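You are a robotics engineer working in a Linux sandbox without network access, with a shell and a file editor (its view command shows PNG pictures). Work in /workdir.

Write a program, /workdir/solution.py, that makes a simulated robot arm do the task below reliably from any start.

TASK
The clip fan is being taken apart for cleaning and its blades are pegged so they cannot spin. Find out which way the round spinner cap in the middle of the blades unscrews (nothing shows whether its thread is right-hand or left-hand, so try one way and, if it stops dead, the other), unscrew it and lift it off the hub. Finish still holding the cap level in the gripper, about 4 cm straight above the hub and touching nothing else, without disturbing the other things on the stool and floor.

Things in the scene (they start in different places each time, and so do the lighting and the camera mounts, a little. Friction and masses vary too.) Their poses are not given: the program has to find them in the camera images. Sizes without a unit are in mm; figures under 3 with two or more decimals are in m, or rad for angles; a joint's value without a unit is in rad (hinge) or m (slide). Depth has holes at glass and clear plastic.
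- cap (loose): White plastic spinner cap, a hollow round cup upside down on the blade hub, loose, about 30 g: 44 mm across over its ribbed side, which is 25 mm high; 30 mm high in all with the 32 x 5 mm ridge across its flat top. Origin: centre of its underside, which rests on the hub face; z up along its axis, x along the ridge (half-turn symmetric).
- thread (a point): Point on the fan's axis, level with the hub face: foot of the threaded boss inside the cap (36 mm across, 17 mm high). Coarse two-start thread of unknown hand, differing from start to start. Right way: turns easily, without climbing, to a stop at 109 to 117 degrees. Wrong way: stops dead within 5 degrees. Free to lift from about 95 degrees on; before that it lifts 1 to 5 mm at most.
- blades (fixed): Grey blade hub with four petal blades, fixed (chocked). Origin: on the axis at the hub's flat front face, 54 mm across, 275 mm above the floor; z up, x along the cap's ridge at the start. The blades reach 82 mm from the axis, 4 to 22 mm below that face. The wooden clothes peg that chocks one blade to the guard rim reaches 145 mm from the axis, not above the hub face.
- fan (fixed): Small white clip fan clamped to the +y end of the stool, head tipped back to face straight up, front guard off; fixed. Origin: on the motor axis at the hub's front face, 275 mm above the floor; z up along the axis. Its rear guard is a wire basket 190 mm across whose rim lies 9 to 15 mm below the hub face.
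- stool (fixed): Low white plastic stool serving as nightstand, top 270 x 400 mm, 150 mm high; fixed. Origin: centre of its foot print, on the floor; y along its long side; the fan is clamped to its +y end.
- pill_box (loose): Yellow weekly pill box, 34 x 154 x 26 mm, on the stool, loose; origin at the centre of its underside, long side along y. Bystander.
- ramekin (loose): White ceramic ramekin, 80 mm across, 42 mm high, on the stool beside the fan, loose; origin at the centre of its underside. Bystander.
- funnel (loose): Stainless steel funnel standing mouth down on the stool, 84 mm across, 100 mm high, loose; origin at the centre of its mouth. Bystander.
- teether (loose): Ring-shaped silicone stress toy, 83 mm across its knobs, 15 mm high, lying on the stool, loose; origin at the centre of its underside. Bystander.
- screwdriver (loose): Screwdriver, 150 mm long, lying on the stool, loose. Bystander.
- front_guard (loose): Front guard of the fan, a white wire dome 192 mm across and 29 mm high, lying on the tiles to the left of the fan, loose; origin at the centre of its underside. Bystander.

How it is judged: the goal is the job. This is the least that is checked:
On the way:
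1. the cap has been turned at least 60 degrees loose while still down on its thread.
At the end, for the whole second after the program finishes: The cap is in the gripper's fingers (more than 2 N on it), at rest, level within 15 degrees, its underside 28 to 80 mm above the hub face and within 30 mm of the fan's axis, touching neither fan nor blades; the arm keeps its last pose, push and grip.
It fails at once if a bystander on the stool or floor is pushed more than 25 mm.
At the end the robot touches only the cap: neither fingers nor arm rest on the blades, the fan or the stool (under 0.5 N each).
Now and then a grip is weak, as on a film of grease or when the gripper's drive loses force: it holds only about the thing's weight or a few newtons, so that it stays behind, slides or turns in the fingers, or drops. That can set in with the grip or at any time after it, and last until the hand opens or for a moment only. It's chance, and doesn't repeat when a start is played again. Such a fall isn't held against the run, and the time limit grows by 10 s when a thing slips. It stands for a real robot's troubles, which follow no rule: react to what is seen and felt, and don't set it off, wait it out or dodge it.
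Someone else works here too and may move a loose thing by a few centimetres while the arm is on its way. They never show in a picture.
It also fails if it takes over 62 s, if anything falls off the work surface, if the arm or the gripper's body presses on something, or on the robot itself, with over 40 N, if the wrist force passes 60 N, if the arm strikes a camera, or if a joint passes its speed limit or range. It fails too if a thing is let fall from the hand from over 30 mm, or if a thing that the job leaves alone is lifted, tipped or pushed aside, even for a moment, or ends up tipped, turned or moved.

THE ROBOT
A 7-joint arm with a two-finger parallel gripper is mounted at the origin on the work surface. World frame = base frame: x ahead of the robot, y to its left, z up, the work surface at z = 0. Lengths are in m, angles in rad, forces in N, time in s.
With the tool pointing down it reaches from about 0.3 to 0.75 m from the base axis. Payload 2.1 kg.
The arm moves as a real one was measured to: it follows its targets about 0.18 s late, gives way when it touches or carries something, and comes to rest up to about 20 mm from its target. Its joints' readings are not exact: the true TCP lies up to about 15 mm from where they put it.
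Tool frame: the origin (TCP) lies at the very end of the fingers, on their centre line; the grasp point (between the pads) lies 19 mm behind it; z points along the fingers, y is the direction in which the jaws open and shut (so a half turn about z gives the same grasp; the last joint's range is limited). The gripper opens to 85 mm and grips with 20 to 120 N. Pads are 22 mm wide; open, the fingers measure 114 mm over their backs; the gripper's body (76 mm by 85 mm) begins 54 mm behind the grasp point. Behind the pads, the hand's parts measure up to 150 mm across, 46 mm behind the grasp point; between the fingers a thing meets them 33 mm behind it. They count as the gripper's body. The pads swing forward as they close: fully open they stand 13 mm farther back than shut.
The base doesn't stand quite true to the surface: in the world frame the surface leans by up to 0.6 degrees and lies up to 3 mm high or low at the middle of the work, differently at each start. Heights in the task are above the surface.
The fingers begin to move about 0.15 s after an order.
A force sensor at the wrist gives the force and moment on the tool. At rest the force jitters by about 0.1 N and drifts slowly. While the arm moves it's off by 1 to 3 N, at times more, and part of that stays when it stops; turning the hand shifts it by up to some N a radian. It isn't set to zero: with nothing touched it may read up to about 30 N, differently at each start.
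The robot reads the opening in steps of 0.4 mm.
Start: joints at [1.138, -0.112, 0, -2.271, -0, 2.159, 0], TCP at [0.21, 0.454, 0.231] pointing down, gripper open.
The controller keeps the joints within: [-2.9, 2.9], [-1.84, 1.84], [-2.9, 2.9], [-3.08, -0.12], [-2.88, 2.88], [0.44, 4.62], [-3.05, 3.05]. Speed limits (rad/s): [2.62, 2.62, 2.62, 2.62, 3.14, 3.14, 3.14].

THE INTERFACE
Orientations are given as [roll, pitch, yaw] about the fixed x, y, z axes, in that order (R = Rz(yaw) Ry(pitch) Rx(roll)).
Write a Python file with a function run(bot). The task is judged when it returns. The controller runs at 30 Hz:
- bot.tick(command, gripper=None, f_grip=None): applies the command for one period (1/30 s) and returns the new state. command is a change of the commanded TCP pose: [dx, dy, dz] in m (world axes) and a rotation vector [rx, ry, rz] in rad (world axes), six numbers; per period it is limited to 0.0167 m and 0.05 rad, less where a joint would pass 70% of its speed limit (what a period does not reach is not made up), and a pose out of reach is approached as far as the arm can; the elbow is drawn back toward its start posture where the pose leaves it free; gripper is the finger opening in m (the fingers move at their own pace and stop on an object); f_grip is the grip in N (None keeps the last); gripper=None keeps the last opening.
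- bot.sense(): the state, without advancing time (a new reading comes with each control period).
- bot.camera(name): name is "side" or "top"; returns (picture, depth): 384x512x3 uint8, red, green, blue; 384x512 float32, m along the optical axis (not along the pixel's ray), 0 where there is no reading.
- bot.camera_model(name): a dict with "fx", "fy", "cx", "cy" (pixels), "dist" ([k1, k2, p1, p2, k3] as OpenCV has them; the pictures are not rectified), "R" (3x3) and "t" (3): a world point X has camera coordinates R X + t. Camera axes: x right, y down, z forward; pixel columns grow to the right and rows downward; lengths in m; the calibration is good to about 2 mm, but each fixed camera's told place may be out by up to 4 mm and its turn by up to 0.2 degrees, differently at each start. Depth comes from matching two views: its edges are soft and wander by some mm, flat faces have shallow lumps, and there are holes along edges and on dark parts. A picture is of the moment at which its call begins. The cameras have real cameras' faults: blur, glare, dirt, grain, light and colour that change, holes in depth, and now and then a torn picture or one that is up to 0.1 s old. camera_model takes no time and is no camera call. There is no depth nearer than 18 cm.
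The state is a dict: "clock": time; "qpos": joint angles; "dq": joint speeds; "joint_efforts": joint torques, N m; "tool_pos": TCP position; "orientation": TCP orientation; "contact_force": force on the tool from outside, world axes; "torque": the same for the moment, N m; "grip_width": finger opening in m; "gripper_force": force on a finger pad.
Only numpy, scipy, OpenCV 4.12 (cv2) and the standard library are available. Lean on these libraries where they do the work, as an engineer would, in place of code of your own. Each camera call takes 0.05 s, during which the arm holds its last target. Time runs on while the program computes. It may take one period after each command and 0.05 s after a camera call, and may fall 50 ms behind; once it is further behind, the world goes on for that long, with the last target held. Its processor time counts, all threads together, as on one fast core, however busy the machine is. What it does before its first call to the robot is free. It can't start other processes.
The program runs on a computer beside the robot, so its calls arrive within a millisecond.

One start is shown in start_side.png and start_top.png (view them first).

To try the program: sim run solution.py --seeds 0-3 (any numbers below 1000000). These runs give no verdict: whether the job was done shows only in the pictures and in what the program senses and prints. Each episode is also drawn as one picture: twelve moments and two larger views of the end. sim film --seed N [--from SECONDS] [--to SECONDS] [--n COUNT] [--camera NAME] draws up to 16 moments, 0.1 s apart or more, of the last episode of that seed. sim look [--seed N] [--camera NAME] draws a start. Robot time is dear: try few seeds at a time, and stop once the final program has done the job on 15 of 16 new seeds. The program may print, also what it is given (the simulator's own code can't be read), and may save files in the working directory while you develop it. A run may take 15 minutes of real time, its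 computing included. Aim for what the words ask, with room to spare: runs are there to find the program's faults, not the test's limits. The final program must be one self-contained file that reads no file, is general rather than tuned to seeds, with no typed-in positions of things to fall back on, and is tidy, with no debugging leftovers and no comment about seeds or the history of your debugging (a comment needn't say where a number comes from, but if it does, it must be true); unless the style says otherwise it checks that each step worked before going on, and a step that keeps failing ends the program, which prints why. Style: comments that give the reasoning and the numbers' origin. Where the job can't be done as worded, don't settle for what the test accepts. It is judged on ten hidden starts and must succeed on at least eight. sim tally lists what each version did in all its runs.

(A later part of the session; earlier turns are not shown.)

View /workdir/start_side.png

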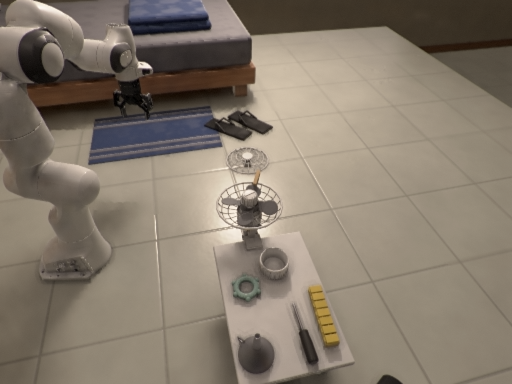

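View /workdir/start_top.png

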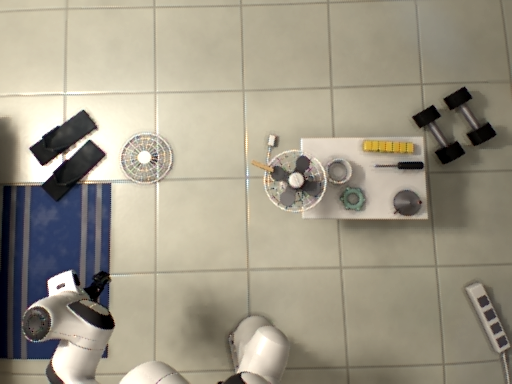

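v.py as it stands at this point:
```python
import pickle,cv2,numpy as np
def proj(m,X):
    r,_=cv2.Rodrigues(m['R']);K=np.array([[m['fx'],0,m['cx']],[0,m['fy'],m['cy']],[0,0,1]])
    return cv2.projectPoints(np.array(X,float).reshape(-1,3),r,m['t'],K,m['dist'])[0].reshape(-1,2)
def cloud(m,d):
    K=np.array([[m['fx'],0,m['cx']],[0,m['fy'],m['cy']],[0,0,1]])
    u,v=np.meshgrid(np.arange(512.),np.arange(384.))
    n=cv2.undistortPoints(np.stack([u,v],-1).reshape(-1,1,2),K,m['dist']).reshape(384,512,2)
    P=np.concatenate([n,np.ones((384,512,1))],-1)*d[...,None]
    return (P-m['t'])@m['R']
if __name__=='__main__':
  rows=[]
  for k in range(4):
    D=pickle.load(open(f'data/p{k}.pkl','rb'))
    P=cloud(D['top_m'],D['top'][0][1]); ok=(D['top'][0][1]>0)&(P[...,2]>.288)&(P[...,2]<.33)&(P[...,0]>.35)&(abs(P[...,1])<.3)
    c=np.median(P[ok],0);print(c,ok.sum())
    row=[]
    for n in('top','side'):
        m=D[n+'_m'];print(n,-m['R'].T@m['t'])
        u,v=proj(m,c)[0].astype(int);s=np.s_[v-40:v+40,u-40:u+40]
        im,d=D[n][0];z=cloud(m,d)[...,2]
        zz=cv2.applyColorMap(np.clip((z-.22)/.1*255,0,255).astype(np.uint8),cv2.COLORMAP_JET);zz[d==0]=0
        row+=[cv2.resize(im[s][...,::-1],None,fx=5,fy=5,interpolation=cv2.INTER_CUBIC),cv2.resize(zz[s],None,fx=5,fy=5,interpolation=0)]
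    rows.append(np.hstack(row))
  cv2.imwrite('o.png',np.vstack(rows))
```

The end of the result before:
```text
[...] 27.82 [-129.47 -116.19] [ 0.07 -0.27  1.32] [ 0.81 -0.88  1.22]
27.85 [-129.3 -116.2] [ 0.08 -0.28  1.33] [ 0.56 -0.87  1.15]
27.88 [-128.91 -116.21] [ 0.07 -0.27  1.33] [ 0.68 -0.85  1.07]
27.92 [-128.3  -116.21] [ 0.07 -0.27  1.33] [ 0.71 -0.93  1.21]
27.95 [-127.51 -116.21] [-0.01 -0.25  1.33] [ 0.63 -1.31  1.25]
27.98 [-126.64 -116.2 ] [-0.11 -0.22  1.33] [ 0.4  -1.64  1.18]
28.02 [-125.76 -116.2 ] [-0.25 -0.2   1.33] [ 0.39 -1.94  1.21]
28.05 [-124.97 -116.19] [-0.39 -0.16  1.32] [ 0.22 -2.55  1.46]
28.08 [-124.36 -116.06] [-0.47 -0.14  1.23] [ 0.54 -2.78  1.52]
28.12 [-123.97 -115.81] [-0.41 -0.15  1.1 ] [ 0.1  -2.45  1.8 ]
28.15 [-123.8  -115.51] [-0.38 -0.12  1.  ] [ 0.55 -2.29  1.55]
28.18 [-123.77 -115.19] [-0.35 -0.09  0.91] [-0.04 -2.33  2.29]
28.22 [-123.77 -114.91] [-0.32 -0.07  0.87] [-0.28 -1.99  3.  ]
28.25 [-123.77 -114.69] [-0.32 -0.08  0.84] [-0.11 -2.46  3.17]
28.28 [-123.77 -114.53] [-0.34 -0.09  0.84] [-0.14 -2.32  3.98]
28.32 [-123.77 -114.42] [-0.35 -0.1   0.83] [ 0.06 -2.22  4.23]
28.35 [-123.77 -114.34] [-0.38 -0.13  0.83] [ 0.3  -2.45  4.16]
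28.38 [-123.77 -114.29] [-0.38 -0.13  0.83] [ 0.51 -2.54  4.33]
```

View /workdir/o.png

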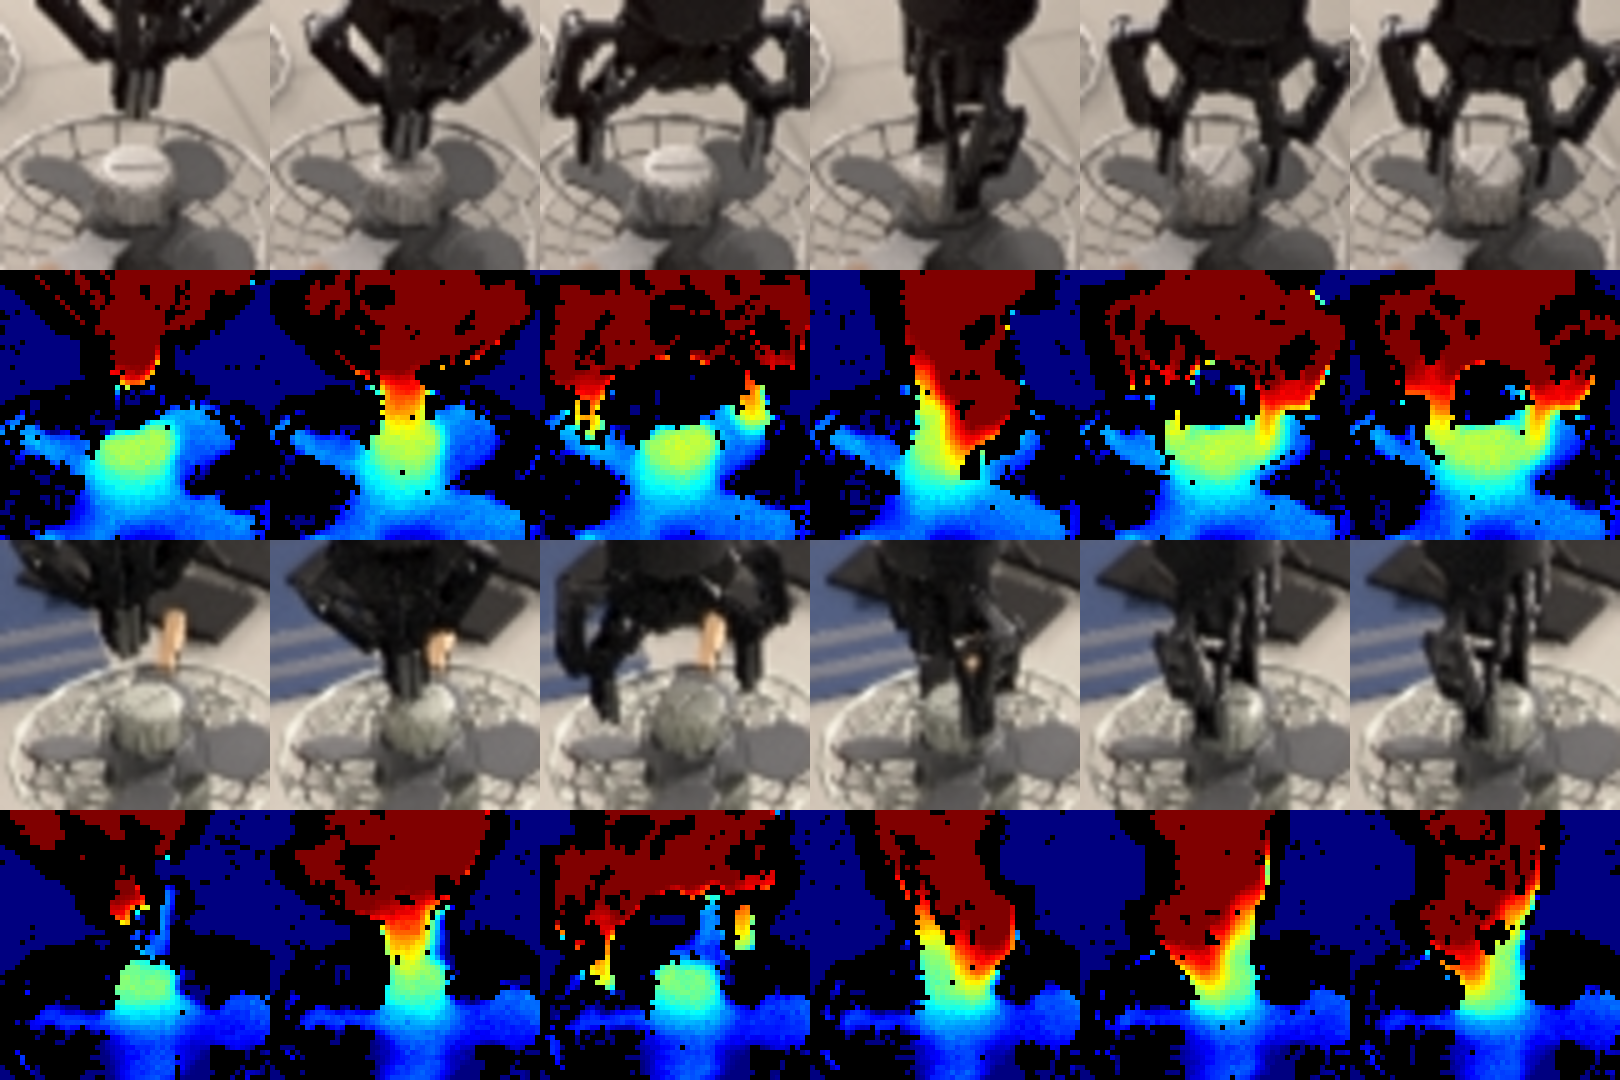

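```bash
cd /workdir; cat > solution.py <<'E'
"""Unscrew the fan's spinner cap and hold it about 4 cm above the hub.

The top camera finds the cap, but camera and joint errors can add up to some
20 mm, too much for a cap 44 mm across and 25 mm high. So the hand measures the
rest by touch: the height with shut fingers, the axis by closing on the cap from
two sides. The thread's stops are felt as moment about the vertical, and the
side camera confirms that the cap came up with the hand.
"""
from collections import deque

import cv2
import numpy as np
from scipy.spatial.transform import Rotation

# Sizes from the task (m).
HUB_Z = 0.275
CAP_TOP_Z = HUB_Z + 0.025
RIDGE_Z = HUB_Z + 0.030
CAP_RADIUS = 0.022
OPEN = 0.085

# Heights (m).
TRAVEL_Z = RIDGE_Z + 0.065  # clears 20 mm of tracking error and 15 mm of reading error
HOVER_Z = RIDGE_Z + 0.030   # clears the reading error and the floor's lean
GRIP_DEPTH = 0.021          # below the touched top: 9 mm over the hub (4 if the ridge was missed)
LIFT = 0.044                # "about 4 cm", a little more since a slip can only lower the cap

# Forces (N) and moments (N m). The sensor is off by 1 to 3 N while the arm moves.
LIGHT_GRIP = 20.0           # the gripper's least, enough for centring
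FIRM_GRIP = 45.0            # at 40 N the pads were measured to carry 1.3 N m
TOUCH_FORCE = 4.5
PULL_LIMIT = 12.0           # the cap weighs 0.3 N: this much pull means that it is caught
STOP_MOMENT = 0.4           # free turning was measured at under 0.15 N m, drift included

# Angles (rad).
FULL_TURN = np.radians(95)     # from here on the task has the cap free to lift
SHORT_TURN = np.radians(45)    # the wrong way is 5 degrees, plus what centring turned the cap
SLIP_TURN = np.radians(135)    # stop to stop is at most 117 + 5 degrees: more is slip
BACK_OFF = np.radians(7)       # from the stop at 109 to 117 degrees, still past 95
WRIST_LIMIT = 2.9              # the last joint ends at 3.05 and follows late

RATE = 30
LAG = 6                     # periods: the arm follows 0.18 s late
TIME_LIMIT = 62.0
SLIP_BONUS = 10.0
UP = np.array([0.0, 0.0, 1.0])
STILL = np.zeros(3)


class Failure(Exception):
    """A step could not be done; the message says why."""


def wrap(angle):
    return (angle + np.pi) % (2 * np.pi) - np.pi


class Camera:
    """A fixed depth camera."""

    def __init__(self, bot, name):
        self.bot, self.name = bot, name
        model = bot.camera_model(name)
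        rotation = np.asarray(model["R"])
        self.origin = -rotation.T @ np.asarray(model["t"])
        matrix = np.array([[model["fx"], 0, model["cx"]], [0, model["fy"], model["cy"]], [0, 0, 1]])
        pixels = np.stack(np.meshgrid(np.arange(512.0), np.arange(384.0)), axis=-1)
        flat = cv2.undistortPoints(pixels.reshape(-1, 1, 2), matrix, np.asarray(model["dist"]))
        rays = np.dstack([flat.reshape(384, 512, 2), np.ones((384, 512))])
        self.rays = (rays @ rotation).astype(np.float32)
        self.focal = model["fx"]

    def cloud(self):
        """World point of each pixel, NaN in holes. The median of three outvotes a torn picture."""
        a, b, c = (self.bot.camera(self.name)[1] for _ in range(3))
        depth = np.maximum(np.minimum(a, b), np.minimum(np.maximum(a, b), c))
        depth = np.where(depth > 0, depth, np.nan).astype(np.float32)
        return self.origin.astype(np.float32) + self.rays * depth[..., None]


def radial(points, centre):
    return np.hypot(points[..., 0] - centre[0], points[..., 1] - centre[1])


def find_cap(top):
    """Centre of the cap's top seen from above, or None.

    The cap is the one plateau of its size at its height that has blades and
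    nothing taller around it, which tells it from parts of the arm.
    """
    cloud = top.cloud()
    z = cloud[..., 2]
    reach = radial(cloud, STILL)
    raised = (z > HUB_Z + 0.010) & (z < RIDGE_Z + 0.030) & (reach > 0.25) & (reach < 0.85)
    count, labels, stats, _ = cv2.connectedComponentsWithStats(raised.astype(np.uint8))
    pixel = (top.origin[2] - CAP_TOP_Z) / top.focal
    expected = np.pi * (CAP_RADIUS / pixel) ** 2
    high = cloud[z > HUB_Z - 0.035]
    best, most_blades = None, 0.5 * expected
    for label in range(1, count):
        if not 0.4 < stats[label, cv2.CC_STAT_AREA] / expected < 2.2:
            continue
        blob = cloud[labels == label]
        height = np.percentile(blob[:, 2], 70)
        centre = blob[blob[:, 2] > height - 0.010].mean(axis=0)
        distance = radial(high, centre)
        ring = high[(distance > 0.040) & (distance < 0.082), 2]
        blades = np.sum(ring < height - 0.015)
        if blades > most_blades and blades > 0.9 * ring.size:
            best, most_blades = np.array([centre[0], centre[1], height]), blades
    return best


def see_cap_top(side, near):
    """The uncovered cap's top as the side camera places it, or None.

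    Later sightings are compared with this one, so that the camera's own errors cancel.
    """
    cloud = side.cloud()
    points = cloud[(radial(cloud, near) < 0.035) & (np.abs(cloud[..., 2] - CAP_TOP_Z) < 0.025)]
    if len(points) < 40:
        return None
    return np.median(points[points[:, 2] > np.percentile(points[:, 2], 90) - 0.006], axis=0)


def see_cap_rise(side, seated, moved):
    """How far the cap's top stands above its seat, seen between the fingers, or None."""
    cloud = side.cloud()
    rise = cloud[..., 2] - seated[2]
    # A 12 mm radius keeps clear of the pads. The band leaves out the boss below
    # (8 mm under the seated top) and the palm (31 mm over the held cap).
    on_top = (radial(cloud, seated + moved) < 0.012) & (rise > 0.010) & (rise < moved[2] + 0.015)
    if on_top.sum() < 10:
        return None
    return float(np.percentile(rise[on_top], 60))


class Arm:
    """Motion and touch, with the tool pointing down."""

    def __init__(self, bot):
        self.bot = bot
        self.state = bot.sense()
        self.recent = deque([self.state], maxlen=6)
        self.force_zero, self.moment_zero = STILL, 0.0
        self.deadline = TIME_LIMIT - 1.5  # the second after the end, and a margin

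    @property
    def pos(self):
        return np.array(self.state["tool_pos"])

    @property
    def yaw(self):
        return self.state["orientation"][2]

    @property
    def force(self):
        return np.mean([s["contact_force"] for s in list(self.recent)[-2:]], axis=0) - self.force_zero

    @property
    def moment(self):
        return self.state["torque"][2] - self.moment_zero

    @property
    def time_left(self):
        return self.deadline - self.state["clock"]

    def tick(self, move=STILL, turn=STILL, gripper=None, grip=None):
        if self.time_left < 0:
            raise Failure("out of time")
        self.state = self.bot.tick([*move, *turn], gripper, grip)
        self.recent.append(self.state)

    def wait(self, seconds):
        for _ in range(round(seconds * RATE)):
            self.tick()

    def tare(self):
        """Zero the force sensor; the hand must be touching nothing."""
        self.wait(0.25)
        self.force_zero = np.mean([s["contact_force"] for s in self.recent], axis=0)
        self.moment_zero = np.mean([s["torque"][2] for s in self.recent])

    def correction(self, pos, yaw):
        """Integral step toward a pose, against the joint friction that leaves the arm short.

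        0.07 a period is a time constant of 0.5 s, well damped with the 0.18 s lag.
        """
        wanted = Rotation.from_euler("xyz", [np.pi, 0.0, yaw])
        error = (wanted * Rotation.from_euler("xyz", self.state["orientation"]).inv()).as_rotvec()
        return 0.07 * np.clip(pos - self.pos, -0.02, 0.02), 0.05 * np.clip(error, -0.06, 0.06)

    def give(self, vertical=True):
        """Step that yields to contact force beyond the sensor's usual error.

        The arm was measured at about 700 N/m, so 0.1 mm per N removes 7% a period.
        """
        force = self.force
        step = 1e-4 * (force - np.clip(force, [-1.5, -1.5, -3.0], [1.5, 1.5, 3.0]))
        return np.clip(step, -0.002, 0.002) * [1, 1, vertical]

    def glide(self, pos, yaw=None, speed=0.08, tolerance=0.002):
        """Move through free space on a smooth line and settle at its end."""
        start, start_yaw = self.pos, self.yaw
        shift = np.asarray(pos) - start
        turn = 0.0 if yaw is None else yaw - start_yaw
        # A cosine ramp peaks at pi/2 times its mean; 1.35 rad/s is under the controller's 1.5.
        seconds = max(0.3, np.pi / 2 * max(np.linalg.norm(shift) / speed, abs(turn) / 1.35))
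        n = int(np.ceil(seconds * RATE))
        share = (1 - np.cos(np.pi * np.clip(np.arange(-LAG, n + 2 * RATE) / n, 0, 1))) / 2
        for i in range(len(share) - LAG - 1):
            move, spin = self.correction(start + share[i] * shift, start_yaw + share[i] * turn)
            ahead = share[i + LAG + 1] - share[i + LAG]
            self.tick(move + ahead * shift, spin + ahead * turn * UP)
            if i >= n + LAG and np.linalg.norm(pos - self.pos) < tolerance:
                return
        if np.linalg.norm(pos - self.pos) > tolerance + 0.006:
            raise Failure(f"the arm does not reach {np.round(pos, 3)}")

    def lower(self, floor_z):
        """Descend at 20 mm/s; True on contact, False at floor_z."""
        line, yaw = self.pos, self.yaw
        for _ in range(6 * RATE):
            if self.force[2] > TOUCH_FORCE:
                self.wait(0.2)
                if self.force[2] > 0.7 * TOUCH_FORCE:  # a sensor jolt would have faded by now
                    return True
            if self.pos[2] < floor_z:
                break
            move, spin = self.correction(line, yaw)
            self.tick([move[0], move[1], -0.02 / RATE], spin)
        return False

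    def unload(self, sign):
        """Take back a push (sign +1) or pull (sign -1) that has built up in the arm's give."""
        for _ in range(RATE):
            if sign * self.force[2] < 2.0:
                return
            self.tick(sign * 0.001 * UP)

    def open(self):
        for _ in range(RATE * 3 // 2):
            self.tick(gripper=OPEN)
            if self.state["grip_width"] > OPEN - 0.003:
                return
        raise Failure("the gripper does not open")

    def holds_cap(self):
        """The ribbed side is between the pads (they sink in by up to 3 mm)."""
        return 0.038 < self.state["grip_width"] < 0.048

    def close(self, grip):
        """Close slowly, letting the cap draw the hand onto its axis; True if it is held."""
        self.tare()
        for width in np.linspace(OPEN - 0.010, 0.036, 16):
            self.tick(self.give(), gripper=width, grip=LIGHT_GRIP)
        for i in range(2 * RATE):
            step = self.give()
            self.tick(step, gripper=0.0, grip=LIGHT_GRIP if i < LAG else grip)
            if i > 2 * LAG and np.abs(step).max() < 1e-4:
                break
        return self.holds_cap()


class Job:
    """The steps of the task, and what has been learnt about the cap so far."""

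    def __init__(self, bot):
        self.top, self.side = Camera(bot, "top"), Camera(bot, "side")
        self.arm = Arm(bot)
        self.seen = None      # the cap's top according to the top camera
        self.seated = None    # the same according to the side camera
        self.home_yaw = 0.0
        self.seat = None      # the TCP reading at which the pads are around the seated cap
        self.slipped = False

    def note_slip(self, what):
        print(f"{self.arm.state['clock']:.1f} s: {what}")
        if not self.slipped:
            self.arm.deadline += SLIP_BONUS
        self.slipped = True

    def look(self):
        for _ in range(4):
            self.seen = find_cap(self.top)
            if self.seen is not None:
                break
            self.arm.wait(0.2)
        else:
            raise Failure("the cap is not to be seen on the fan")
        self.seated = see_cap_top(self.side, self.seen)
        # With the jaws along the side camera's line of sight at first, some 107 degrees
        # either way leave them across it and the cap in view. Staying within 25 degrees of
        # the last joint's middle leaves it room for a full turn each way.
        sight = self.seen - self.side.origin
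        bearing = np.arctan2(self.seen[1], self.seen[0])
        offset = wrap(2 * (np.arctan2(sight[1], sight[0]) - np.pi / 2 - bearing)) / 2
        self.home_yaw = bearing + np.clip(offset, -np.radians(25), np.radians(25))

    def approach(self):
        """Rise above the fan's height first, then cross over with the fingers shut."""
        arm = self.arm
        arm.tick(gripper=0.0, grip=LIGHT_GRIP)
        arm.glide([*arm.pos[:2], TRAVEL_Z], speed=0.3, tolerance=0.02)
        arm.glide([*self.seen[:2], TRAVEL_Z], self.home_yaw + np.pi / 2, speed=0.4, tolerance=0.01)
        arm.glide([*self.seen[:2], HOVER_Z])

    def feel_height(self):
        arm = self.arm
        arm.tare()
        if not arm.lower(CAP_TOP_Z - 0.022):  # lower than all errors together allow
            raise Failure("the fingers did not meet the cap's top")
        self.seat = arm.pos - GRIP_DEPTH * UP
        print(f"{arm.state['clock']:.1f} s: cap touched at {np.round(arm.pos, 4)}")
        arm.unload(+1)
        arm.glide(self.seat + (GRIP_DEPTH + 0.005) * UP, tolerance=0.004)
        arm.open()

    def grasp(self, yaw, grip):
        """Bring the open hand around the cap and close; this centres it along the jaws."""
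        arm = self.arm
        for _ in range(3):
            arm.glide(self.seat, yaw)
            if arm.close(grip):
                jaws = np.array([-np.sin(arm.yaw), np.cos(arm.yaw), 0.0])
                self.seat = self.seat + jaws * (jaws @ (arm.pos - self.seat))
                return
            width = arm.state["grip_width"]
            arm.open()
        raise Failure(f"the fingers close to {width * 1000:.0f} mm, not on the 44 mm cap")

    def turn_to_stop(self, way):
        """Turn the gripped cap (way +1: anticlockwise from above); returns (stopped, angle).

        After a stop the hand backs off, for a cap pressed to its stop binds when lifted.
        """
        arm = self.arm
        angle = ordered = 0.0
        stopped = False
        while not stopped and ordered < SLIP_TURN + 0.1 and abs(arm.state["qpos"][6]) < WRIST_LIMIT:
            # Slow where a stop is due, as the hand runs on for some periods after it is felt.
            step = 0.028 if np.radians(20) < ordered < FULL_TURN else 0.013
            before = arm.yaw
            arm.tick(arm.give(), way * step * UP)
            ordered += step
            angle += way * wrap(arm.yaw - before)
            stopped = -way * arm.moment > STOP_MOMENT
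        if stopped:
            back = ordered - angle + BACK_OFF
            n = int(np.ceil(back / 0.04))
            for i in range(n + 2 * LAG):
                arm.tick(arm.give(), -way * back / n * (i < n) * UP)
        print(f"{arm.state['clock']:.1f} s: turned {way * np.degrees(angle):+.0f} degrees,",
              "to a stop" if stopped else "no stop")
        return stopped, angle

    def lift(self):
        """Draw the cap straight up; returns "free", "caught" or "lost"."""
        arm = self.arm
        start, yaw = arm.pos, arm.yaw
        goal = start + LIFT * UP
        for _ in range(5 * RATE):
            risen = arm.pos[2] - start[2]
            if not arm.holds_cap():
                return "lost"
            if arm.force[2] < -PULL_LIMIT:
                break
            if risen > LIFT - 0.007:  # the lag carries the hand the rest of the way
                arm.wait(0.3)
                return "free" if arm.holds_cap() else "lost"
            # On the 17 mm boss the cap guides the hand; above it the hand keeps to the axis.
            sideways = arm.give(vertical=False) if risen < 0.019 else arm.correction(goal, yaw)[0]
            arm.tick([sideways[0], sideways[1], 0.035 / RATE])
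        arm.unload(-1)
        return "caught"

    def check_hold(self, start):
        """True if the cap has come up with the hand and the grip is still firm."""
        arm = self.arm
        moved = arm.pos - start
        rise = None if self.seated is None else see_cap_rise(self.side, self.seated, moved)
        arm.tick()
        print(f"{arm.state['clock']:.1f} s: hand moved {np.round(moved * 1000, 1)} mm, cap rose {rise}, "
              f"grip {arm.state['gripper_force']:.0f} N, force {np.round(arm.force, 1)}")
        return arm.holds_cap()

    def let_go(self):
        """Open the hand, first setting down whatever it has lifted."""
        arm = self.arm
        if arm.state["grip_width"] > 0.003 and arm.pos[2] > self.seat[2] + 0.008:
            arm.lower(self.seat[2] + 0.004)
        arm.open()

    def unscrew(self):
        arm = self.arm
        way = +1  # right-hand threads are the commoner
        self.grasp(self.home_yaw, FIRM_GRIP)
        for _ in range(8):
            stopped, angle = self.turn_to_stop(way)
            if not stopped:
                self.note_slip("the cap turns in the fingers; gripping anew")
            elif angle < SHORT_TURN and not self.slipped:
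                way = -way
                continue
            else:
                start = arm.pos
                outcome = self.lift()
                if outcome == "free" and self.check_hold(start):
                    return
                if outcome == "caught":
                    print("caught")
                    if angle < FULL_TURN:
                        way = -way
                else:
                    self.note_slip("the cap slid in the fingers; gripping anew")
            self.let_go()
            self.grasp(self.home_yaw, FIRM_GRIP)
        raise Failure("the cap does not come off")

    def run(self):
        self.look()
        self.approach()
        self.feel_height()
        self.grasp(self.home_yaw + np.pi / 2, LIGHT_GRIP)
        self.arm.open()
        self.unscrew()


def run(bot):
    try:
        Job(bot).run()
        print("Done: the cap is held above the hub.")
    except Failure as failure:
        print(f"Stopped: {failure}.")
E
cat > wrap.txt <<'E'

import pickle as _pk
_run=run
class _Proxy:
    def __init__(s,b): s.b=b;s.log=[];s.ims=[];s.cp=None;s.hook=None
    def sense(s): return s.b.sense()
    def camera_model(s,n): return s.b.camera_model(n)
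    def camera(s,n):
        r=s.b.camera(n);s.ims.append((len(s.log),n,r));return r
    def tick(s,c,g=None,f=None):
        import sys
        tag=sys._getframe(2).f_code.co_name
        if 'inject' in globals(): c,g,f=inject(s,tag,c,g,f)
        st=s.b.tick(c,g,f)
        if s.cp is None: s.cp=st['tool_pos'].copy();s.cy=st['orientation'][2]
        s.cp=s.cp+np.array(c[:3]);s.cy+=c[5]
        s.log.append(dict(st,cp=s.cp,cy=s.cy,tag=tag));return st
def run(bot):
    p=_Proxy(bot)
    try:
        _run(p)
        for _ in range(3): p.camera('side')
    finally:
        k='%d'%round(abs(bot.camera_model('top')['t'][1])*1e5);print('log',k)
        _pk.dump((p.log,p.ims,bot.camera_model('top'),bot.camera_model('side')),open(f'data/r{k}.pkl','wb'))
E
cat solution.py wrap.txt > dev.py; sim run dev.py --seeds 0-3
```

```text
seed 0: ran (24.37 s)
  peaks (forces smoothed over 0.04 s; joint_speed as a share of its limit): {'wrist_N': 5.89, 'joint_speed': 0.41}
  printed:
    7.6 s: cap touched at [ 0.6397 -0.1182  0.3152]
    16.6 s: turned +7 degrees, to a stop
    21.0 s: turned -121 degrees, to a stop
    22.9 s: hand moved [-0.7  1.2 45.1] mm, cap rose 0.048998188227415085, grip 46 N, force [-0.6 -0.3 -0.4]
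    Done: the cap is held above the hub.
    log 60174
seed 1: ran (23.93 s)
  peaks (forces smoothed over 0.04 s; joint_speed as a share of its limit): {'wrist_N': 7.67, 'joint_speed': 0.42}
  printed:
    7.7 s: cap touched at [0.5017 0.0766 0.3119]
    20.5 s: turned +120 degrees, to a stop
    22.5 s: hand moved [ 1.5  0.6 45. ] mm, cap rose 0.04569640010595322, grip 49 N, force [ 0.8 -0.  -0.3]
    Done: the cap is held above the hub.
    log 59885
seed 2: ran (25.43 s)
  peaks (forces smoothed over 0.04 s; joint_speed as a share of its limit): {'wrist_N': 6.06, 'joint_speed': 0.41}
  printed:
    8.1 s: cap touched at [ 0.588  -0.1075  0.3112]
    17.7 s: turned +11 degrees, to a stop
    22.1 s: turned -121 degrees, to a stop
    24.0 s: hand moved [ 0.9  0.3 44.5] mm, cap rose 0.04392838478088379, grip 46 N, force [-0.  -0.2  0.1]
    Done: the cap is held above the hub.
    log 60150
seed 3: ran (22.9 s)
  peaks (forces smoothed over 0.04 s; joint_speed as a share of its limit): {'wrist_N': 5.87, 'joint_speed': 0.43}
  printed:
    7.3 s: cap touched at [ 0.4943 -0.1236  0.308 ]
    19.5 s: turned +119 degrees, to a stop
    21.4 s: hand moved [ 0.5 -0.3 45.4] mm, cap rose 0.0476246252655983, grip 46 N, force [ 0.1  0.1 -0.3]
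    Done: the cap is held above the hub.
    log 57883
seed 0 drawn, picture: /workdir/pics/film_10_0.png
seed 1 drawn, picture: /workdir/pics/film_10_1.png
seed 2 drawn, picture: /workdir/pics/film_10_2.png
seed 3 drawn, picture: /workdir/pics/film_10_3.png
4 run
```

View /workdir/pics/film_10_2.png

```bash
cd /workdir; python pl.py data/r60150.pkl o.png 4; cat > e.py <<'E'
import pickle,sys,numpy as np,cv2
from v import *
rows=[];r=[]
for k in sys.argv[1:]:
    log,ims,mt,ms=pickle.load(open(f'data/r{k}.pkl','rb'))
    u,v=proj(ms,log[-1]['tool_pos']-[0,0,.02])[0].astype(int);s=np.s_[v-25:v+25,u-25:u+25]
    im=np.mean([i[2][0] for i in ims[-3:]],0).astype(np.uint8)
    r.append(cv2.resize(im[s][...,::-1],None,fx=7,fy=7,interpolation=cv2.INTER_CUBIC))
while len(r)%4:r.append(r[0]*0)
cv2.imwrite('o2.png',np.vstack([np.hstack(r[i:i+4]) for i in range(0,len(r),4)]))
E
python e.py 60174 59885 60150 57883
```

View /workdir/o.png

View /workdir/o2.png

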